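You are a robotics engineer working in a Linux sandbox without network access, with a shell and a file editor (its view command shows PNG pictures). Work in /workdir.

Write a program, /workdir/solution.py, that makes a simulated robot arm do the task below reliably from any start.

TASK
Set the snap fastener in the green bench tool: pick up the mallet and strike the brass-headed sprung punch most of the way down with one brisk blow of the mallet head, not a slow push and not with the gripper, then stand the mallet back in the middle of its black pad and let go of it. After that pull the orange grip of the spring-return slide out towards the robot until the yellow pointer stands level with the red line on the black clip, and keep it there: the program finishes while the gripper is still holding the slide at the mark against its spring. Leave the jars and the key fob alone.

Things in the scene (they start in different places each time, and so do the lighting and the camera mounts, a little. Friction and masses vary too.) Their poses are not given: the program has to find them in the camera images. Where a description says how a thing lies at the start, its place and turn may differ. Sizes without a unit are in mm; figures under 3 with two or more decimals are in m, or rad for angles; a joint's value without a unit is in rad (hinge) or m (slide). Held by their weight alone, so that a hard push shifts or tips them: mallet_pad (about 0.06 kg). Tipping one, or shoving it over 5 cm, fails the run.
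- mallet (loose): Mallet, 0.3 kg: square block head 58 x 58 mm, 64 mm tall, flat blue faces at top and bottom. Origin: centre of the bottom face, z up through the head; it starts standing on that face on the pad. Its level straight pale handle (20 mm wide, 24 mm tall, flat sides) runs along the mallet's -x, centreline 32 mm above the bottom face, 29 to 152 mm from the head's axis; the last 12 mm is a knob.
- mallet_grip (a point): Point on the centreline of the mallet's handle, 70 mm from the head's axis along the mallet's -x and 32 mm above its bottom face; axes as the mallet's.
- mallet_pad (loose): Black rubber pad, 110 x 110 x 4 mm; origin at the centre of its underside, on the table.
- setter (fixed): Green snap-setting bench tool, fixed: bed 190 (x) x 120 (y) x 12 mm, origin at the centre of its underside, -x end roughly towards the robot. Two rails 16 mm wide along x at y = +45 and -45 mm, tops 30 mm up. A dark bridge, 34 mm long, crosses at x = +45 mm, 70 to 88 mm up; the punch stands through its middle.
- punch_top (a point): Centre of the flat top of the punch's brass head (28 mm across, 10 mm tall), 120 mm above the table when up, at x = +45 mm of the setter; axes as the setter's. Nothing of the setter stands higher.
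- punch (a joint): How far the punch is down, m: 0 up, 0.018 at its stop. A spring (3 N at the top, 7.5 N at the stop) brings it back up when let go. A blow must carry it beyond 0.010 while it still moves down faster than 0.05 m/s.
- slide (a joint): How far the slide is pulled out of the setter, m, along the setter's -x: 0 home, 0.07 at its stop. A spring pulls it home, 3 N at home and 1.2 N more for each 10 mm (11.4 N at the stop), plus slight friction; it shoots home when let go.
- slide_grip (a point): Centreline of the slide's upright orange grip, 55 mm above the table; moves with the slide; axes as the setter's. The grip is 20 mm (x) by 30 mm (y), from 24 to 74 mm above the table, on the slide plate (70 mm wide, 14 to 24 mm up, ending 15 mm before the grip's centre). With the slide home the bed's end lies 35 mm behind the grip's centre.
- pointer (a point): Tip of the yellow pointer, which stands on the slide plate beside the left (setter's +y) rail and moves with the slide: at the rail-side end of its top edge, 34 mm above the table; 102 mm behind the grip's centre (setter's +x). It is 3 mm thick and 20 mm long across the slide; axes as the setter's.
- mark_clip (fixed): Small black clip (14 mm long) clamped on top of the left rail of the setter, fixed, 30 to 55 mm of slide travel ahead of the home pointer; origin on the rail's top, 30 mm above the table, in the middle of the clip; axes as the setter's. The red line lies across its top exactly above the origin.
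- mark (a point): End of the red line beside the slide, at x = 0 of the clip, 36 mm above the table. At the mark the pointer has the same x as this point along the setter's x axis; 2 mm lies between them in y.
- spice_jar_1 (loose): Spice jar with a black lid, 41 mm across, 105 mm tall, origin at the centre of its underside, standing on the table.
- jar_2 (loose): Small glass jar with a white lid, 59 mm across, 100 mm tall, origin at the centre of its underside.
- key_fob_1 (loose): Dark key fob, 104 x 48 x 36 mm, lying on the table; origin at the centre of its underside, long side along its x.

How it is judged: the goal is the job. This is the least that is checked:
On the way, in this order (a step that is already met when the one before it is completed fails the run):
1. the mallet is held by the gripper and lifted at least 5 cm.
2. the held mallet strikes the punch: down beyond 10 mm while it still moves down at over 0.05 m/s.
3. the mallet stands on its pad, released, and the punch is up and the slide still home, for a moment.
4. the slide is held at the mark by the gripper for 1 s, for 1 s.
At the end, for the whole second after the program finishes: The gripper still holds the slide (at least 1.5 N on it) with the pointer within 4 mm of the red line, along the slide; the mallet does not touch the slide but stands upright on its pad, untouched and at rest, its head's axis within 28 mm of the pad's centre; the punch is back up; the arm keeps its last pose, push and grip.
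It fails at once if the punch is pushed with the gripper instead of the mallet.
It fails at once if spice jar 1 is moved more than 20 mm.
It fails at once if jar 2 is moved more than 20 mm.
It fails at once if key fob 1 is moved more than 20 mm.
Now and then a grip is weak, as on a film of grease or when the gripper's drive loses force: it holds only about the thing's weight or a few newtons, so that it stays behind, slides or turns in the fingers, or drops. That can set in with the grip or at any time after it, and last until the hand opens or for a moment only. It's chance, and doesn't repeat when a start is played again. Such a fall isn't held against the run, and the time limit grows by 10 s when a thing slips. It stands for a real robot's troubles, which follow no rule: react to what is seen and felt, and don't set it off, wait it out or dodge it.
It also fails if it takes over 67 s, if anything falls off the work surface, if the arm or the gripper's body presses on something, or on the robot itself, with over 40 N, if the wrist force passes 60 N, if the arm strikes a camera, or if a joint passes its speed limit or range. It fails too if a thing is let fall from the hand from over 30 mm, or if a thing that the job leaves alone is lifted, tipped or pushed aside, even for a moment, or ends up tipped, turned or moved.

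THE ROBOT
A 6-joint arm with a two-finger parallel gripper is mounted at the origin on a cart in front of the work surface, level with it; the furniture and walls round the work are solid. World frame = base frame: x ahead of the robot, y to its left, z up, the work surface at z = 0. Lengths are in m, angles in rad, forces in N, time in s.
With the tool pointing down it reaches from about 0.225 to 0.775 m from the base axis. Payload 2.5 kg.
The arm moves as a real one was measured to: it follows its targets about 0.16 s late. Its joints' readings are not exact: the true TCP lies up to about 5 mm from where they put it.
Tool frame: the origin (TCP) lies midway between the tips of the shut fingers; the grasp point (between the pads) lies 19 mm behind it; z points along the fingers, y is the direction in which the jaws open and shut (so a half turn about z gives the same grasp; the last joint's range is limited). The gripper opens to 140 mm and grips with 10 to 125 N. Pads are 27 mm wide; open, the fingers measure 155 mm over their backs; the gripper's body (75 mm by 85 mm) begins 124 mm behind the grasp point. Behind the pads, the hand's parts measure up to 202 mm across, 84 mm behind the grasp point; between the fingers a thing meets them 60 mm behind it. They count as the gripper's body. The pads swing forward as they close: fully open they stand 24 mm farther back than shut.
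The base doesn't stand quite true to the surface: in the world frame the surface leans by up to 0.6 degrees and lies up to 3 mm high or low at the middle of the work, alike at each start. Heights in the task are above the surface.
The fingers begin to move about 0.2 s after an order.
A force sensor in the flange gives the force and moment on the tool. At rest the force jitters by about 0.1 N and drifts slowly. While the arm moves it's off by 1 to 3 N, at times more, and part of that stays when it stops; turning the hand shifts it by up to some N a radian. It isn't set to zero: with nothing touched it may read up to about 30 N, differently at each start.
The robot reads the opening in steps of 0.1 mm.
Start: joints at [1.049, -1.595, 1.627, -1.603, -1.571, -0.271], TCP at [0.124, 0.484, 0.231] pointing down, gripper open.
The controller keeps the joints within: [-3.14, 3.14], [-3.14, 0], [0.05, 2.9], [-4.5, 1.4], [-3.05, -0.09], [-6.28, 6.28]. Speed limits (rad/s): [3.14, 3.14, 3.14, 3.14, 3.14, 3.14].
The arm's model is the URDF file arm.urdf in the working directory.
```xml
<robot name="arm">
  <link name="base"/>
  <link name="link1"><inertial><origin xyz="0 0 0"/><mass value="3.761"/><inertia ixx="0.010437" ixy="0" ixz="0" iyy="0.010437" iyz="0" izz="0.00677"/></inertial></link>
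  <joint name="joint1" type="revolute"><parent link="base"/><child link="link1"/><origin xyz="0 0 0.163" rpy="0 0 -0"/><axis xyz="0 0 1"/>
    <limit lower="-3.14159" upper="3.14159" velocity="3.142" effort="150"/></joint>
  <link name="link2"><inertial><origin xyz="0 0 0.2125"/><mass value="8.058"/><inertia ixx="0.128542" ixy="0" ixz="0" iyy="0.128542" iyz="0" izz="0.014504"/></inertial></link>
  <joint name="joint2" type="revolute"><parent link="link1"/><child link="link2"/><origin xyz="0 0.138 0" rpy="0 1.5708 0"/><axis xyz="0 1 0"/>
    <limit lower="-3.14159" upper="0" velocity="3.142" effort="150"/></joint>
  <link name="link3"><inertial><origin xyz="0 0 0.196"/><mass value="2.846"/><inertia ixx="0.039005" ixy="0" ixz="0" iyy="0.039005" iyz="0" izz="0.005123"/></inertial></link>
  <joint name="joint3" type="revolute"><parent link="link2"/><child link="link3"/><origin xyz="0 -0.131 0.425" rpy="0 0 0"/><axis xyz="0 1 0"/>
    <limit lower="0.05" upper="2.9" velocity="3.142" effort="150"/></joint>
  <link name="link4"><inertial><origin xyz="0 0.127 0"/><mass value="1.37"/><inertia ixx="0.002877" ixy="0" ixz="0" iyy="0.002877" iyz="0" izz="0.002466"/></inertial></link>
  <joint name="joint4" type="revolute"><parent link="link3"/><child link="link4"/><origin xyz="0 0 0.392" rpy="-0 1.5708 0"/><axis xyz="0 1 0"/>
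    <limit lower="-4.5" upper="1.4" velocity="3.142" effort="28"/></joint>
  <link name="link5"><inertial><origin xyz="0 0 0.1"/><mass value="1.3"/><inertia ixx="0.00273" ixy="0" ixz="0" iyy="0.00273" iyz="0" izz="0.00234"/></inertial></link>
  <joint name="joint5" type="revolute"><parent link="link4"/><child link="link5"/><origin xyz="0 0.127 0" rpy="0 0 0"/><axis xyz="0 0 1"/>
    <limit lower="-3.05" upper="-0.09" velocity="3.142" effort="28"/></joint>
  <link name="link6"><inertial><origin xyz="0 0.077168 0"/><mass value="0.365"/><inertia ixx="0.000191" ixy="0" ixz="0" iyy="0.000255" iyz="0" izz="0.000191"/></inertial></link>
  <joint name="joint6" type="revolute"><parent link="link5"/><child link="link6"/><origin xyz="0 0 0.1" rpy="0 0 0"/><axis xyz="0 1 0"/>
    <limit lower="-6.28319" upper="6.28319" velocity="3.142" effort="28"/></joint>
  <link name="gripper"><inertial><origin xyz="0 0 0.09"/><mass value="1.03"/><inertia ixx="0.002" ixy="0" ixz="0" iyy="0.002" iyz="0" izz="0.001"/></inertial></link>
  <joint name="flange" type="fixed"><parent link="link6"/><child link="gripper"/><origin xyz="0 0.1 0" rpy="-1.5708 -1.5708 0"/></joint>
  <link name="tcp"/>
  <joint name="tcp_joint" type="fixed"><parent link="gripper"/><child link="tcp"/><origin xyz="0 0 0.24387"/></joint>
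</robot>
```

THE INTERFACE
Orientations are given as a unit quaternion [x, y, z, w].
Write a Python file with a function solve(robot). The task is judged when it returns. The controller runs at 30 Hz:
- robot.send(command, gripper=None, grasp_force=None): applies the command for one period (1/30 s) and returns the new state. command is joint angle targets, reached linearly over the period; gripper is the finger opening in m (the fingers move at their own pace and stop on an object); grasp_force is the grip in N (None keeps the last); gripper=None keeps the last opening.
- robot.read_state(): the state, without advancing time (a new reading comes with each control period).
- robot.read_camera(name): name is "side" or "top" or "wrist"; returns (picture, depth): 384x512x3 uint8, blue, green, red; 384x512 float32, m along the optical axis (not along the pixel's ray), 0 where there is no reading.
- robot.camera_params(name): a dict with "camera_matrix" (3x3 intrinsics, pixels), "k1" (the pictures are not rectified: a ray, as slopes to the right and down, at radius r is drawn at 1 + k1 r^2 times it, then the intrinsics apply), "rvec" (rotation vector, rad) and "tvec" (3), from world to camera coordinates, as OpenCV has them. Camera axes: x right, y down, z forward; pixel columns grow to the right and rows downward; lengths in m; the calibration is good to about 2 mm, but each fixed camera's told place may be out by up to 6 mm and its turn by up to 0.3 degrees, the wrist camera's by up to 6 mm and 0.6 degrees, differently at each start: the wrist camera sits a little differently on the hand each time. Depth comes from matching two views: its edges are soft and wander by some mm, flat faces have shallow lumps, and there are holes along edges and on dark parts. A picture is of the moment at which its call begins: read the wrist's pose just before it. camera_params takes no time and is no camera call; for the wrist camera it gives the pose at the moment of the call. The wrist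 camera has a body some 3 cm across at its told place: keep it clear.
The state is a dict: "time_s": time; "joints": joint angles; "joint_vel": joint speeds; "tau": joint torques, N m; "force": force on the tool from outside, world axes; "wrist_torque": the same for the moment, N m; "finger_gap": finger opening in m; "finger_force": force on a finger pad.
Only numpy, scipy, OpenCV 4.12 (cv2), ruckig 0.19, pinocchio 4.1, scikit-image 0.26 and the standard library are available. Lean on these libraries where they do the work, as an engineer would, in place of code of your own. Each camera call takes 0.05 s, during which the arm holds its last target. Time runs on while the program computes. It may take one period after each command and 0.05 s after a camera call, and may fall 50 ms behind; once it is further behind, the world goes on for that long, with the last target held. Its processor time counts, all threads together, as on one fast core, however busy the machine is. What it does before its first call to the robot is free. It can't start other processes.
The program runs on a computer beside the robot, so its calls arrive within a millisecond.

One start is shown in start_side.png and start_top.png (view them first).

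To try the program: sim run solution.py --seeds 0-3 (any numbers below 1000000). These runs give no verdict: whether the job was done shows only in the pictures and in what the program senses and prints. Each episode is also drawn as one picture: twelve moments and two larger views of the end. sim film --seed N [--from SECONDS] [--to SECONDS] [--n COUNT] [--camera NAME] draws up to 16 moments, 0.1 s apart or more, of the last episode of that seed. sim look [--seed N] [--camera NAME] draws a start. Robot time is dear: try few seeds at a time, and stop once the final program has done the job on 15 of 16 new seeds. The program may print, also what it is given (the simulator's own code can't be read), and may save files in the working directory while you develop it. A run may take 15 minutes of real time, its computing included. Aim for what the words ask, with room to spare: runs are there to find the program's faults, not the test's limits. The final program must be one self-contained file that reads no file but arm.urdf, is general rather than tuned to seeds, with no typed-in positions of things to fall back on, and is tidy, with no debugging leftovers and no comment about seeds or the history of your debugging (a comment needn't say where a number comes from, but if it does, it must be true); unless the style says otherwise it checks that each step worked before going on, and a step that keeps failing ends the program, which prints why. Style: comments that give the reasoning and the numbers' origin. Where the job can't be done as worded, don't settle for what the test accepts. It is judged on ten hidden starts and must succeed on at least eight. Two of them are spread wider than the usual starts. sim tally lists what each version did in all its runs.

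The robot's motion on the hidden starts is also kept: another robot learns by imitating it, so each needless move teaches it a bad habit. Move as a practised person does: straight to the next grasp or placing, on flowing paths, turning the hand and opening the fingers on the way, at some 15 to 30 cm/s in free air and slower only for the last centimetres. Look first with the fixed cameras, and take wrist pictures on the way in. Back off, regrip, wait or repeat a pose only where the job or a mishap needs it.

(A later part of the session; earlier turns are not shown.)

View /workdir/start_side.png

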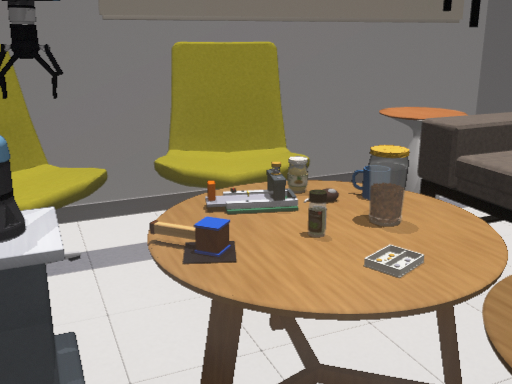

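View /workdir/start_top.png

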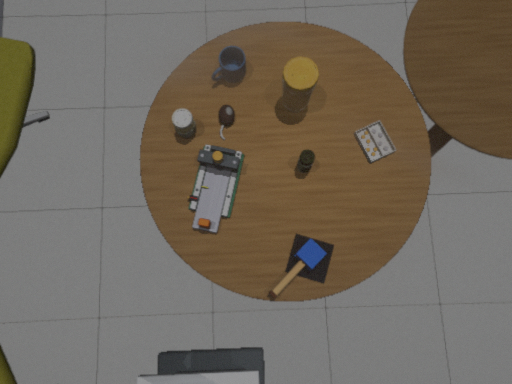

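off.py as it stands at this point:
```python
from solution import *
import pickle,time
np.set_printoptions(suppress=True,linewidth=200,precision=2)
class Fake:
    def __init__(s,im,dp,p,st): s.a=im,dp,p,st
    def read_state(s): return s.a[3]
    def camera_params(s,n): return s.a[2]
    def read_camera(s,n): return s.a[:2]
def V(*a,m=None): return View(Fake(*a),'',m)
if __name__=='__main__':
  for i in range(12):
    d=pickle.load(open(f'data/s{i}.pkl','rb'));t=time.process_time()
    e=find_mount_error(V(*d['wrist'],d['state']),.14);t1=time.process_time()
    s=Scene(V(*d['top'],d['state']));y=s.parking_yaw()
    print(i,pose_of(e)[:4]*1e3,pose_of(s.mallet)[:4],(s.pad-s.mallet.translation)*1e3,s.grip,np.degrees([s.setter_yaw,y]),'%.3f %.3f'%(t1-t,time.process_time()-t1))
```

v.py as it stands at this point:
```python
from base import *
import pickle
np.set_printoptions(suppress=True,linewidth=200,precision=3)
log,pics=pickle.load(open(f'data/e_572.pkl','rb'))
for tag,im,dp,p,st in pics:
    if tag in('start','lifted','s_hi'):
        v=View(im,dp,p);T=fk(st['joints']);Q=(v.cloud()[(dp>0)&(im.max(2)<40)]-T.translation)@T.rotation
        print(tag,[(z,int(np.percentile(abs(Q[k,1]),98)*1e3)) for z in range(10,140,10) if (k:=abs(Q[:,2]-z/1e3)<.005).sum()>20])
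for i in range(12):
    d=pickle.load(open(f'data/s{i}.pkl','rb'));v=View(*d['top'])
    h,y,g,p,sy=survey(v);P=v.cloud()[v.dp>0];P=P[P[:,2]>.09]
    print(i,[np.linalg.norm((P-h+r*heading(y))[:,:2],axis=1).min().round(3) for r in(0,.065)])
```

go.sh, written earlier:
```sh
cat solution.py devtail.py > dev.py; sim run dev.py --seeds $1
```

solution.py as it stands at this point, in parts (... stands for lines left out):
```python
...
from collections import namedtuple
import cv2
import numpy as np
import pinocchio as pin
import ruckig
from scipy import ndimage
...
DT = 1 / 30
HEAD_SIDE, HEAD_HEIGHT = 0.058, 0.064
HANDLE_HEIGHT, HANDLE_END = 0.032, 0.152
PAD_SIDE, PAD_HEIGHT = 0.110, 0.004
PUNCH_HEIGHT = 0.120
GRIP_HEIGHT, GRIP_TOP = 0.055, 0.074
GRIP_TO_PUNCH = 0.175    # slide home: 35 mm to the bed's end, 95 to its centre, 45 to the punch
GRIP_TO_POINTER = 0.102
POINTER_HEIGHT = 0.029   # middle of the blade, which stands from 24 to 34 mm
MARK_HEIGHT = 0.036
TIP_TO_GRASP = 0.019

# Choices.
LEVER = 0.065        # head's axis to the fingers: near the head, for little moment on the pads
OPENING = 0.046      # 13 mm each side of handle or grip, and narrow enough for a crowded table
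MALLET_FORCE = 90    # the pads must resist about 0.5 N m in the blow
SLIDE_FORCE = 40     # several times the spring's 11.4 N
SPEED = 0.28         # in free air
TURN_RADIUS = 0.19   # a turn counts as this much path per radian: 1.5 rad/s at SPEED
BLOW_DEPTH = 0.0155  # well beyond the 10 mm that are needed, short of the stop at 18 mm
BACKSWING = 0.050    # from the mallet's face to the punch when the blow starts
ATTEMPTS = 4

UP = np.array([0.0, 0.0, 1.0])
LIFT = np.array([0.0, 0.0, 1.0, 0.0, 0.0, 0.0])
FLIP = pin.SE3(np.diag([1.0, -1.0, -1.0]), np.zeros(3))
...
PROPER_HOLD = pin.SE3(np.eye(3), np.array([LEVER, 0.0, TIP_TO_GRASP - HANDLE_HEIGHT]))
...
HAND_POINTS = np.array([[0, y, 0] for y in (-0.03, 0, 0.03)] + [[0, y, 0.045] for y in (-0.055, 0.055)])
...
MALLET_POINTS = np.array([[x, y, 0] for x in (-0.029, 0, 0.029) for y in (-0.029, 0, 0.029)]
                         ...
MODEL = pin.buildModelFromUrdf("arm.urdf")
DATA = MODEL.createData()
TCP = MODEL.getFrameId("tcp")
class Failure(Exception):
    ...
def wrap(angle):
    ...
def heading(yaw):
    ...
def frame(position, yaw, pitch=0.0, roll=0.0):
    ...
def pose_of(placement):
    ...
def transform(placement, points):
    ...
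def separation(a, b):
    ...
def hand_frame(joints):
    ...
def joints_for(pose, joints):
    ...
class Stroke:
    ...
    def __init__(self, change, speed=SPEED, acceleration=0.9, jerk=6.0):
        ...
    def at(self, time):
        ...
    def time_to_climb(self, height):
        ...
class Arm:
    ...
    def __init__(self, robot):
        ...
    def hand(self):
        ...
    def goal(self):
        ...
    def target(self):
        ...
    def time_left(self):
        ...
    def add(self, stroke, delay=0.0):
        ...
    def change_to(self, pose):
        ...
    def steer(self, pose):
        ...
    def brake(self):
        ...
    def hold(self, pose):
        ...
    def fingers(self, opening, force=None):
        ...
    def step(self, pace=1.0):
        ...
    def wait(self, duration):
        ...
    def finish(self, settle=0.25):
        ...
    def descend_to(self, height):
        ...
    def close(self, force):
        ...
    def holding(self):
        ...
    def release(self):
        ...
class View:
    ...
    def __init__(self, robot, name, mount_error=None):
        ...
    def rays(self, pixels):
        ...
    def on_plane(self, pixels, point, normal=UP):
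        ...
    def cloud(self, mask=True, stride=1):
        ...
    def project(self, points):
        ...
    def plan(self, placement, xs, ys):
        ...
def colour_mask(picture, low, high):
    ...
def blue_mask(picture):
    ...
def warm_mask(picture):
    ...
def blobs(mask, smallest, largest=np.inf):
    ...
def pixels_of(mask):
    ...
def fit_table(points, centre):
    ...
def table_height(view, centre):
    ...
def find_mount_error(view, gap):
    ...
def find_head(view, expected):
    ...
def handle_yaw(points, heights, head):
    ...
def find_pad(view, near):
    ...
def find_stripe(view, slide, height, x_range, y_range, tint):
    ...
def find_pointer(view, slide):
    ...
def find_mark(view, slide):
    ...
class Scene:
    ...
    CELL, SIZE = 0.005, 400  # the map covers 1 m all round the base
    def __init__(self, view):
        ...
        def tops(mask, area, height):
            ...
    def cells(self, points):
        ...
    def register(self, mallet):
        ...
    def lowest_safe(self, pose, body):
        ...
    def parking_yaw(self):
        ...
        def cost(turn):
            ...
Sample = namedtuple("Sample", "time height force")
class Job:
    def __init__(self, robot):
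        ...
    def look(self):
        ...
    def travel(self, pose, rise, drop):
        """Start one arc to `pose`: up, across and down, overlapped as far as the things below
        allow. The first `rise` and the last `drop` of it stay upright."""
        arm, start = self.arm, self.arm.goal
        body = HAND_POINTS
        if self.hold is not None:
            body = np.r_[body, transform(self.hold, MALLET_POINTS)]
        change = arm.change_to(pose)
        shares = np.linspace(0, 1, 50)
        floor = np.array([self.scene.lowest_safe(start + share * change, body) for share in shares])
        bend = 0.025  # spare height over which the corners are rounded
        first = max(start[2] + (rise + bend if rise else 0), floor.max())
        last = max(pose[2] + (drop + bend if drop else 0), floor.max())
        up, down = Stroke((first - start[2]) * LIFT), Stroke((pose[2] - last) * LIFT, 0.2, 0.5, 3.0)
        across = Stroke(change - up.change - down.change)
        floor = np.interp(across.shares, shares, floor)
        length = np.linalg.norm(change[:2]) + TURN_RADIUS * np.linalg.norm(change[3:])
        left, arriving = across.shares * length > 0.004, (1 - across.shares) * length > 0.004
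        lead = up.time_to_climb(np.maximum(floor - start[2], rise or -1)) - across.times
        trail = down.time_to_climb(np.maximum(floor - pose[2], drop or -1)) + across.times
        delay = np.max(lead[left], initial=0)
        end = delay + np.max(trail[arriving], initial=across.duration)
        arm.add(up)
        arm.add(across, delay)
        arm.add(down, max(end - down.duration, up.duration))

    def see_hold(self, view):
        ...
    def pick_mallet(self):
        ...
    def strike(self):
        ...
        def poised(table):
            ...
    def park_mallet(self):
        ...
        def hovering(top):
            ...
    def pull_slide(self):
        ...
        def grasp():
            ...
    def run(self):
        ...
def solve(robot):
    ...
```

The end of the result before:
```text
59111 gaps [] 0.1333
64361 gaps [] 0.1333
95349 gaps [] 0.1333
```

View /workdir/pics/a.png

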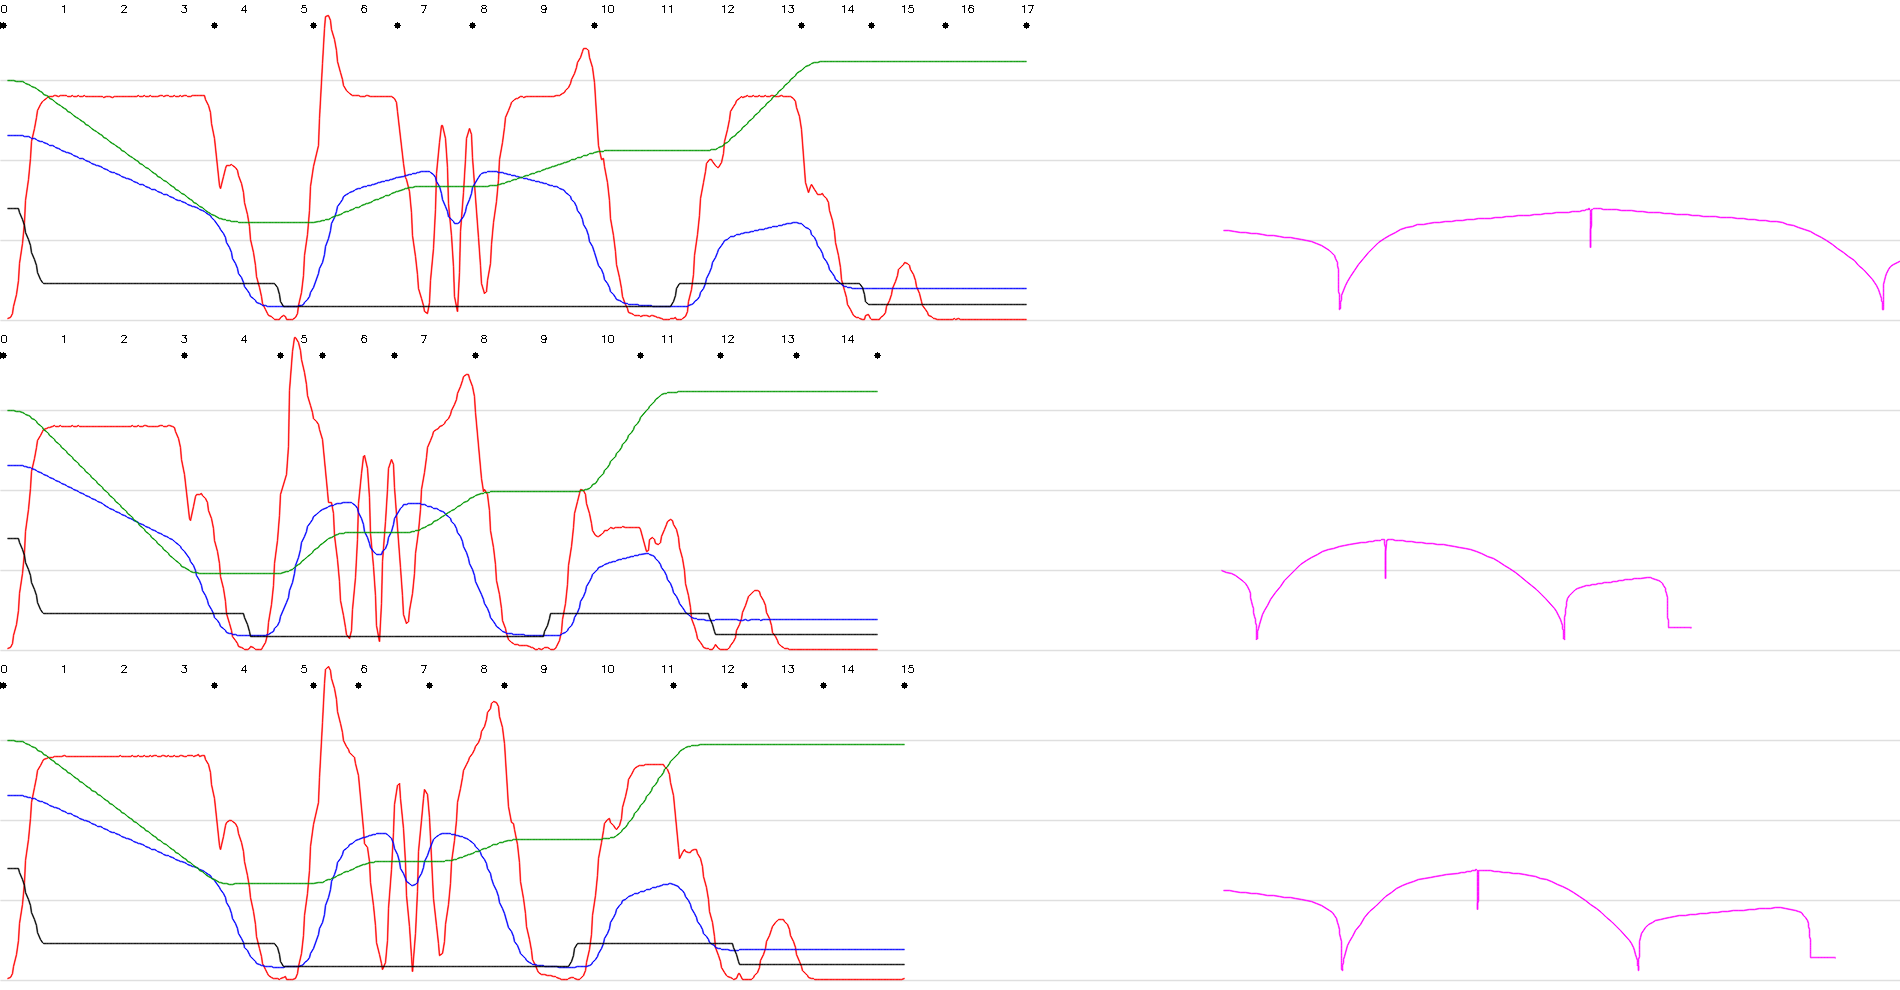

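```bash
cd /workdir; sed -i 's/^SPEED = 0.28 /SPEED = 0.25 /; s/^TURN_RADIUS = 0.19/TURN_RADIUS = 0.17/; s/Stroke((first - start\[2\]) \* LIFT), Stroke((pose\[2\] - last) \* LIFT, 0.2, 0.5, 3.0)/Stroke((first - start[2]) * LIFT, 0.18), Stroke((pose[2] - last) * LIFT, 0.18, 0.5, 3.0)/' solution.py; sh go.sh 12-21 | grep -v -E "drawn|^      |^     -|blow"
```

```text
seed 12: ran (10.03 s)
  peaks (forces smoothed over 0.04 s; joint_speed as a share of its limit): {'wrist_N': 5.62, 'joint_speed': 0.29}
  printed:
    DBG shift [-0.0031 -0.0043 -0.0028  0.0277  0.008   0.0046] [0.0060576  0.00140939 0.00281898]
    DBG hold 5.78 [ 62.1  -0.1 -19.7  -0.5  66.8   4.3]
    DBG SLIP strike {'time_s': 5.7833, 'joints': array([-0.940392, -1.205184,  1.68306 , -2.046852, -1.57086 ,  0.009144]), 'joint_vel': array([ 0.01710482, -0.17445896, -0.19284907,  0.35914427, -0.00098033,
    data/r_95649.pkl
seed 13: ran (18.72 s)
  peaks (forces smoothed over 0.04 s; joint_speed as a share of its limit): {'wrist_N': 11.59, 'joint_speed': 0.27}
  printed:
    DBG shift [-0.0069 -0.004  -0.0017  0.0196  0.0015 -0.0097] [ 0.00661082 -0.00384625  0.00172893]
    DBG hold 5.55 [ 62.3  -0.3 -13.2   3.5   3.1 -10.1]
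    DBG hold 6.87 [ 63.5   0.2 -13.1   3.5   2.1  -7.8]
    DBG hold 8.05 [ 63.9  -0.  -13.1   6.1   2.2  -8.5]
    DBG hold 10.0 [ 63.4  -0.5 -13.2   7.4   2.6  -9.6]
    DBG touch -0.0008206930824605219 -0.0012848121138263335
    DBG pointer 0.1064650821589069 0.05240792213778599
    DBG pointer 0.10317351005888542 0.04839625109891967 0.019044 40.996357798576355
    DBG pointer 0.04943956165712732 0.04910645383253638 0.019044 40.10376513004303
    data/r_55905.pkl
seed 14: ran (9.57 s)
  peaks (forces smoothed over 0.04 s; joint_speed as a share of its limit): {'wrist_N': 5.06, 'joint_speed': 0.25}
  printed:
    DBG shift [ 0.0009 -0.0076 -0.0007  0.0179  0.0006 -0.0027] [-1.82106847e-03 -2.58904481e-05  6.90020704e-04]
    DBG hold 5.32 [ 62.9   2.9 -18.5  -4.1  58.7 100.7]
    DBG SLIP strike {'time_s': 5.3167, 'joints': array([-0.723528, -1.316532,  1.82916 , -2.081796, -1.570824,  0.754452]), 'joint_vel': array([ 0.08038623, -0.18198016, -0.22108496,  0.39736138, -0.00059821,
    data/r_13800.pkl
seed 15: ran (17.82 s)
  peaks (forces smoothed over 0.04 s; joint_speed as a share of its limit): {'wrist_N': 8.57, 'joint_speed': 0.28}
  printed:
    DBG shift [-0.0049 -0.0031 -0.0017 -0.0042  0.0521 -0.0097] [-0.00380874 -0.00658295  0.00165687]
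    DBG hold 5.52 [ 62.6   0.2 -13.1   1.8  17.6   1.6]
    DBG hold 6.67 [ 62.5   0.4 -13.    1.3  18.5   0.3]
    DBG hold 7.88 [ 62.6   0.3 -13.   11.4  18.1   1.1]
    DBG hold 9.5 [ 62.7  -0.4 -13.1   2.8  20.1   0.2]
    DBG touch -0.0016550996648721505 -0.002169698348654575
    DBG pointer 0.10190702563132262 0.06109881639326405
    DBG pointer 0.10212770716954178 0.06436147733710852 0.018906 41.4431369304657
    DBG pointer 0.06478672489288945 0.06417539131995802 0.018906 40.6086391210556
    data/r_15871.pkl
seed 16: ran (12.92 s)
  peaks (forces smoothed over 0.04 s; joint_speed as a share of its limit): {'wrist_N': 7.03, 'joint_speed': 0.24}
  printed:
    DBG shift [-0.0019  0.0018  0.0005  0.0138  0.0078 -0.005 ] [ 0.00654617 -0.00176384 -0.00045157]
    DBG hold 5.35 [ 64.8  -0.9 -14.1   5.   12.7   7. ]
    DBG hold 6.23 [ 65.    0.3 -14.    4.6  14.5  -1.8]
    DBG hold 7.45 [ 65.    0.  -14.    3.6  13.9  -3. ]
    DBG hold 8.67 [ 66.4   5.  -14.4   0.6 -13.1 128.4]
    DBG SLIP park_mallet {'time_s': 8.6667, 'joints': array([-0.60816 , -1.301172,  1.670736, -1.939392, -1.570992, -0.423012]), 'joint_vel': array([-0.3364662 ,  0.2066252 ,  0.2765607 , -0.48341009, -0.0025898 ,
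    data/r_14728.pkl
seed 17: ran (17.05 s)
  peaks (forces smoothed over 0.04 s; joint_speed as a share of its limit): {'wrist_N': 9.48, 'joint_speed': 0.32}
  printed:
    DBG shift [ 0.0017 -0.0042 -0.0013  0.0265  0.0093 -0.0056] [ 0.00463789 -0.00827587  0.00127255]
    DBG hold 5.48 [ 64.3   0.  -13.5   7.3  10.8  -6.7]
    DBG hold 6.37 [ 64.5   0.4 -13.6   6.1  11.2  -7.3]
    DBG hold 7.55 [ 64.6  -0.  -13.4   7.2   8.7  -5.9]
    DBG hold 9.0 [ 64.1  -0.2 -13.5   6.8   9.8  -5.9]
    DBG touch -0.0015889872120080917 -0.0021065017213451054
    DBG pointer 0.10561154151735595 0.05549669580542479
    DBG pointer 0.10207524569078943 0.05295332639495769 0.018906 41.53598070144653
    DBG pointer 0.05347756416751913 0.05298695329909667 0.018906 40.50523817539215
    data/r_96644.pkl
seed 18: ran (17.98 s)
  peaks (forces smoothed over 0.04 s; joint_speed as a share of its limit): {'wrist_N': 7.83, 'joint_speed': 0.25}
  printed:
    DBG shift [-0.0028 -0.0079 -0.0017  0.0421  0.0062 -0.0056] [-0.00548982 -0.00216425  0.00166433]
    DBG hold 5.35 [ 63.2  -0.  -13.2   6.4   8.7  -3.4]
    DBG hold 6.67 [ 63.2   0.3 -13.2   7.8   9.   -2.5]
    DBG hold 7.85 [ 63.2   0.1 -13.2   8.   11.3  -1.7]
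    DBG hold 9.67 [ 63.3  -0.2 -13.2   3.1  10.2  -2.7]
    DBG touch -0.0011951860028000805 -0.0016901319582549035
    DBG pointer 0.10349600440723973 0.07225790928222443
    DBG pointer 0.10261280350904173 0.0724510916556925 0.018906 41.84428632259369
    DBG pointer 0.07288643343514271 0.07263575528992885 0.018906 41.326348185539246
    data/r_58473.pkl
seed 19: ran (9.87 s)
  peaks (forces smoothed over 0.04 s; joint_speed as a share of its limit): {'wrist_N': 5.4, 'joint_speed': 0.24}
  printed:
    DBG shift [-0.0054 -0.0119 -0.0015 -0.0305  0.007  -0.0019] [ 0.00240391 -0.00223603  0.00146526]
    DBG SLIP strike {'time_s': 5.6167, 'joints': array([-0.71088 , -1.131816,  1.570284, -2.008272, -1.571112,  0.085224]), 'joint_vel': array([ 0.02410282, -0.17324122, -0.17772653,  0.34630515, -0.00729723,
    data/r_28911.pkl
seed 20: ran (17.42 s)
  peaks (forces smoothed over 0.04 s; joint_speed as a share of its limit): {'wrist_N': 8.98, 'joint_speed': 0.34}
  printed:
    DBG shift [-0.0045  0.0051 -0.0012  0.0026  0.0145 -0.0015] [0.00671739 0.00739914 0.0012239 ]
    DBG hold 5.58 [ 64.7   0.  -13.4  -3.   16.3   2.5]
    DBG hold 6.53 [ 64.9   0.1 -13.4  -3.4  15.9   1.5]
    DBG hold 7.75 [ 64.7   0.  -13.4  -3.9  15.6   2.4]
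    DBG hold 9.17 [ 65.1  -0.3 -13.4  -1.6  15.3   1.8]
    DBG touch -0.0017546015211653831 -0.002226186986678008
    DBG pointer 0.10619049855580093 0.061410275203998166
    DBG pointer 0.10135690788662427 0.058338652474082126 0.018906 41.45260155200958
    DBG pointer 0.05873054802174157 0.05799511778132406 0.018906 40.4857474565506
    data/r_69926.pkl
seed 21: ran (18.72 s)
  peaks (forces smoothed over 0.04 s; joint_speed as a share of its limit): {'wrist_N': 8.58, 'joint_speed': 0.26}
  printed:
    DBG shift [-0.0082 -0.0061 -0.0001  0.0101  0.0071 -0.0069] [-1.38923672e-03  7.83287618e-03  7.48025327e-05]
    DBG hold 5.42 [ 64.4  -0.  -14.    2.4   6.4  -8.9]
    DBG hold 6.87 [ 64.4   0.2 -14.1   5.4   6.5  -9. ]
    DBG hold 8.08 [ 64.3   0.  -14.    1.6   7.4  -8.6]
    DBG hold 10.0 [ 64.2  -0.2 -14.    0.1   8.9  -7.5]
    DBG touch -0.0022905661065841243 -0.0028574396862846296
    DBG pointer 0.1059600455550121 0.06631410029081733
    DBG pointer 0.1018421000018416 0.06244305038061881 0.018906 41.765302419662476
    DBG pointer 0.06301304846926434 0.06248812945186029 0.018906 41.32107496261597
    data/r_73964.pkl
10 run
```

```bash
cd /workdir; cat > v.py <<'E'
from off import *
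import sys
rows=[]
for f in sys.argv[1:]:
    log,pics=pickle.load(open(f'data/r_{f}.pkl','rb'));e=find_mount_error(V(*pics[0][1:]),.14);print(f)
    rows.append(np.hstack([pics[i][1] for i in(-7,-6,-5,-1)]))
    for p in pics[-7:]:
        v=V(*p[1:],m=e);m=find_head(v,v.hand*PROPER_HOLD);print(p[4]['time_s'],v.hand.translation[2].round(3),m and pose_of(v.hand.actInv(m))*1e3)
    t0=pics[-7][4]['time_s'];L=[l[2] for l in log if t0-.7<l[2]['time_s']<t0+1.2];s0=[l[2] for l in log if l[1]==0][3]
    for s in L[::2]: R=hand_frame(s['joints']).rotation;print('  ',s['time_s'],(s['force']-s0['force'])@R,(s['wrist_torque']-s0['wrist_torque'])@R,'%.1f %.1f'%(s['finger_gap']*1e3,s['finger_force']))
cv2.imwrite('pics/a.png',np.vstack(rows))
E
python3 v.py 95649 13800 14728 28911
```

View /workdir/pics/a.png

```text
95649
5.7833 0.036 [ 62.15  -0.09 -19.69  -0.53  66.85   4.34]
6.0333 0.074 [ 62.41  -0.08 -19.66   0.25  66.26   4.25]
6.4833 0.087 [ 62.31  -0.18 -19.73   0.55  67.56   3.48]
6.9333 0.087 [ 62.4   -0.21 -19.71   0.46  66.23   3.02]
7.3833 0.087 [ 62.41  -0.21 -19.69   0.38  66.63   2.99]
7.8333 0.087 [ 62.43  -0.21 -19.73   0.46  65.9    3.26]
8.2833 0.087 [ 62.35  -0.08 -19.71   0.82  67.07   4.86]
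   5.0833 [0. 0. 0.] [0. 0. 0.] 46.0 0.0
   5.15 [-0.31  0.02  0.32] [-0.01  0.01  0.  ] 46.0 0.0
   5.2167 [-0.15  0.08  0.23] [-0.01 -0.01 -0.01] 32.0 0.0
   5.2833 [-5.89  0.83 11.15] [0.04 1.56 0.  ] 17.2 84.4
   5.35 [-2.04  0.76  4.15] [0.11 0.48 0.01] 17.1 87.7
   5.4167 [-2.24  0.8   4.29] [ 0.1   0.48 -0.01] 17.1 87.7
   5.4833 [-0.28  0.61  1.37] [ 0.11 -0.06  0.01] 17.1 87.7
   5.55 [-0.57  0.14 -3.43] [-0.04  0.17 -0.01] 17.1 87.7
   5.6167 [-0.22 -0.27 -5.23] [-0.04  0.19 -0.01] 17.1 87.7
   5.6833 [ 0.55 -0.3  -3.88] [-0.06 -0.05  0.  ] 17.1 83.9
   5.75 [-0.2  -0.45 -4.9 ] [-0.09  0.15 -0.  ] 16.7 91.5
   5.8667 [ 1.1   0.35 -0.97] [ 0.    0.15 -0.01] 16.7 91.5
   5.9333 [ 0.19 -0.41 -4.16] [-0.25  0.15 -0.01] 16.7 91.5
   6.0 [ 0.05 -0.39 -2.96] [-0.04  0.16 -0.  ] 16.7 91.5
   6.1167 [-0.08  0.18 -1.33] [ 0.12  0.26 -0.  ] 16.7 91.5
   6.1833 [-0.77  0.1  -2.5 ] [ 0.06  0.24 -0.01] 16.7 91.5
   6.25 [-0.48 -0.18 -3.24] [ 0.01  0.21 -0.02] 16.7 91.5
   6.3167 [ 0.01 -0.21 -3.6 ] [-0.01  0.2  -0.03] 16.7 91.5
   6.3833 [ 0.14 -0.21 -3.55] [-0.03  0.2  -0.02] 16.7 91.5
   6.45 [ 0.23  0.05 -3.64] [-0.02  0.2  -0.03] 16.7 91.5
   6.5667 [ 0.2  -0.18 -3.5 ] [-0.02  0.19 -0.02] 16.7 91.5
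   6.6333 [ 0.28 -0.11 -3.52] [-0.04  0.19 -0.03] 16.7 91.5
   6.7 [ 0.19 -0.24 -3.43] [-0.02  0.2  -0.03] 16.7 91.5
   6.7667 [ 0.33 -0.07 -3.43] [-0.03  0.18 -0.03] 16.7 91.5
   6.8333 [ 0.27 -0.28 -3.48] [-0.03  0.2  -0.02] 16.7 91.5
   6.9 [ 0.29 -0.19 -3.65] [-0.03  0.2  -0.04] 16.7 91.5
13800
5.3167 0.038 [ 62.93   2.95 -18.47  -4.13  58.73 100.72]
5.5667 0.078 [ 62.44   7.47 -18.06 -23.68  92.85 184.91]
6.0167 0.092 None
6.4667 0.092 None
6.9167 0.092 None
7.3667 0.092 None
7.8167 0.092 None
   4.65 [-0.2   0.25  0.01] [0. 0. 0.] 46.0 0.0
   4.7167 [0.   0.58 0.25] [-0.01  0.01  0.  ] 40.0 0.0
   4.7833 [-0.12  0.41  0.25] [-0.   -0.01  0.02] 23.6 0.0
   4.85 [-1.24 -0.29  4.86] [-0.35  0.36 -0.05] 17.0 87.7
   4.9167 [-1.38 -0.27  4.28] [-0.28  0.3  -0.04] 17.0 87.7
   4.9833 [-1.18  1.26  1.97] [ 0.21  0.35 -0.01] 17.0 87.8
   5.05 [ 0.79  0.12 -1.42] [-0.1  -0.17  0.01] 17.8 66.3
   5.1167 [ 0.26  1.05 -2.4 ] [-0.   -0.13  0.03] 18.8 35.7
   5.1833 [ 0.44 -0.12 -3.25] [-0.07 -0.16  0.01] 18.8 33.8
   5.25 [ 0.48  0.44 -4.47] [-0.07  0.09  0.02] 16.7 91.8
   5.3167 [ 0.68 -0.83 -4.27] [-0.13  0.01 -0.01] 16.7 91.8
   5.4333 [ 3.39 -2.87 -5.84] [-0.3  -0.29 -0.01] 16.7 91.8
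   5.5 [-0.22 -1.22 -3.16] [-0.04  0.09 -0.01] 16.7 91.8
   5.5667 [ 0.31  2.11 -1.95] [ 0.1   0.23 -0.01] 16.7 91.8
   5.6833 [-0.1   0.26 -2.15] [ 0.09  0.26 -0.02] 16.7 91.8
   5.75 [-0.34  0.5  -2.47] [ 0.04  0.22 -0.01] 16.7 91.8
   5.8167 [ 0.4   0.27 -3.15] [ 0.01  0.17 -0.01] 16.7 91.8
   5.8833 [ 0.16 -0.08 -3.27] [-0.01  0.16 -0.02] 16.7 91.8
   5.95 [ 0.57 -0.01 -3.05] [-0.01  0.14 -0.02] 16.7 91.8
   6.0167 [ 0.65  0.06 -3.12] [-0.02  0.14 -0.03] 16.7 91.8
   6.1333 [ 0.4   0.11 -2.94] [-0.02  0.14 -0.01] 16.7 91.8
   6.2 [ 0.34  0.2  -3.07] [-0.01  0.15 -0.03] 16.7 91.8
   6.2667 [ 0.21  0.17 -3.19] [-0.01  0.13 -0.02] 16.7 91.8
   6.3333 [ 0.29  0.31 -3.03] [-0.02  0.14 -0.02] 16.7 91.8
   6.4 [ 0.43  0.28 -3.06] [-0.    0.14 -0.01] 16.7 91.8
   6.4667 [ 0.69  0.13 -3.21] [-0.02  0.14 -0.03] 16.7 91.8
14728
8.6667 0.087 [ 66.42   4.98 -14.22   0.63 -13.07 128.39]
8.9167 0.046 [ 64.79  -0.81 -13.92   7.7   14.32   0.92]
9.3667 0.035 [ 64.8   -0.79 -13.87   4.31  13.96  -0.1 ]
9.8167 0.035 [ 64.81  -0.88 -13.86   4.57  13.93   1.72]
10.2667 0.035 [ 64.92  -0.75 -13.95   6.41  12.     3.66]
10.7167 0.035 [ 64.76  -0.9  -13.88   4.63  14.75   2.99]
11.1667 0.035 [ 64.85  -0.7  -13.88   7.63  13.8    4.58]
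   8.0 [ 0.12  1.54 -3.42] [ 0.12  0.13 -0.01] 16.8 87.8
   8.0667 [ 0.65  0.83 -3.28] [ 0.08  0.14 -0.02] 16.8 87.8
   8.1333 [ 0.17  1.88 -2.83] [ 0.08  0.15 -0.01] 16.8 87.8
   8.2 [ 1.11  0.05 -1.62] [ 0.05  0.15 -0.01] 16.8 87.8
   8.2667 [-0.39  0.21 -3.65] [ 0.06  0.15 -0.01] 16.8 87.8
   8.3333 [-2.06  0.89 -2.21] [ 0.04  0.16 -0.02] 16.8 87.8
   8.4 [-0.48  0.62 -1.49] [ 0.05  0.17 -0.02] 16.8 87.8
   8.4667 [-0.82  0.42 -3.74] [ 0.02  0.17 -0.02] 16.8 87.8
   8.5333 [-0.53  0.24 -3.85] [ 0.03  0.16 -0.01] 16.8 87.8
   8.6 [-0.25  1.16 -1.99] [-0.04  0.18 -0.03] 16.8 87.8
   8.6667 [ 0.63 -0.54 -2.92] [-0.13  0.18 -0.02] 16.8 87.8
   8.7833 [ 0.35  0.26 -3.04] [-0.    0.24 -0.02] 16.8 87.9
   8.85 [ 0.72 -0.65 -4.09] [-0.17  0.19 -0.02] 16.8 87.8
   8.9167 [ 0.03 -0.45 -4.72] [-0.1   0.22 -0.02] 16.8 87.8
   9.0333 [ 0.12  0.95 -3.67] [ 0.01  0.18 -0.02] 16.8 87.8
   9.1 [-0.03  0.94 -3.21] [ 0.02  0.18 -0.02] 16.8 87.9
   9.1667 [-0.18  0.54 -3.13] [ 0.03  0.16 -0.01] 16.8 87.9
   9.2333 [-0.36  0.63 -3.15] [ 0.04  0.17 -0.02] 16.8 87.9
   9.3 [ 0.12  0.77 -2.8 ] [ 0.05  0.17 -0.01] 16.8 87.9
   9.3667 [ 0.    0.76 -3.07] [ 0.03  0.18 -0.02] 16.8 87.9
   9.4833 [ 0.08  0.64 -3.04] [ 0.05  0.19 -0.01] 16.8 87.9
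   9.55 [ 0.13  0.64 -3.06] [ 0.03  0.17 -0.02] 16.8 87.9
   9.6167 [-0.29  0.65 -3.04] [ 0.04  0.17 -0.01] 16.8 87.9
   9.6833 [-0.12  0.7  -3.08] [ 0.04  0.18 -0.01] 16.8 87.9
   9.75 [ 0.05  0.82 -3.14] [ 0.04  0.17 -0.02] 16.8 87.9
   9.8167 [ 0.25  0.68 -2.97] [ 0.03  0.19 -0.02] 16.8 87.9
28911
5.6167 0.037 None
5.8667 0.077 [ 73.49 -15.76 -74.66 -57.01   2.75  -1.86]
6.3167 0.092 [ 81.95 -29.7  -88.93 -88.71  -0.82  -0.88]
6.7667 0.092 [ 81.81 -29.9  -88.99 -87.5    1.29  -3.84]
7.2167 0.092 [ 82.03 -29.87 -88.94 -87.41  -1.81  -3.28]
7.6667 0.092 [ 81.95 -29.81 -88.95 -90.44  -0.05  -2.21]
8.1167 0.092 [ 82.08 -29.91 -88.94 -87.51  -2.48  -4.05]
   4.95 [ 0.26  0.05 -0.11] [-0.01 -0.01 -0.01] 46.0 0.0
   5.0167 [-0.1   0.03 -0.12] [-0.   -0.01  0.  ] 40.0 0.0
   5.0833 [0.21 0.44 0.01] [ 0.   -0.01  0.  ] 23.6 0.0
   5.15 [-1.37  1.14  3.5 ] [ 0.23  0.43 -0.02] 17.1 87.6
   5.2167 [-1.53  1.04  3.83] [ 0.23  0.37 -0.02] 17.1 87.7
   5.2833 [-0.77  2.65  1.96] [0.54 0.14 0.02] 17.0 87.7
   5.35 [ 0.74  0.71 -1.06] [ 0.05 -0.21  0.03] 17.9 64.6
   5.4167 [ 0.31  1.04 -2.09] [ 0.13 -0.04  0.04] 19.5 14.6
   5.4833 [ 0.47  0.7  -2.43] [ 0.11 -0.01  0.05] 19.5 12.3
   5.55 [-1.02  0.28 -3.49] [-0.01 -0.04  0.02] 19.5 10.4
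   5.6167 [-0.12 -2.03 -3.53] [-0.62 -0.08 -0.11] 19.5 8.4
   5.7333 [ 1.84 -0.83 -2.74] [-0.22 -0.22 -0.02] 2.5 0.0
   5.8 [-0.95 -0.97  0.01] [-0.06 -0.05  0.01] 0.0 0.0
   5.8667 [-1.59  0.33  0.81] [0.04 0.02 0.  ] 0.0 0.0
   5.9833 [-0.83  0.58  0.26] [0.06 0.04 0.01] 0.0 0.0
   6.05 [ 0.12  0.11 -0.75] [0.01 0.   0.02] 0.0 0.0
   6.1167 [ 0.51  0.44 -1.34] [-0.02  0.    0.01] 0.0 0.0
   6.1833 [ 0.24  0.43 -1.15] [-0.02 -0.   -0.01] 0.0 0.0
   6.25 [ 0.6   0.25 -0.77] [-0.03 -0.    0.  ] 0.0 0.0
   6.3167 [ 0.36  0.22 -0.68] [-0.02 -0.01  0.02] 0.0 0.0
   6.4333 [ 0.42  0.36 -0.66] [-0.04 -0.03  0.01] 0.0 0.0
   6.5 [ 0.58  0.3  -0.91] [-0.02  0.   -0.  ] 0.0 0.0
   6.5667 [ 0.39  0.34 -0.79] [-0.02 -0.02  0.01] 0.0 0.0
   6.6333 [ 0.3   0.31 -0.58] [-0.04 -0.02  0.01] 0.0 0.0
   6.7 [ 0.17  0.52 -0.83] [-0.02 -0.   -0.  ] 0.0 0.0
   6.7667 [ 0.69  0.45 -0.81] [-0.04 -0.01  0.01] 0.0 0.0
```

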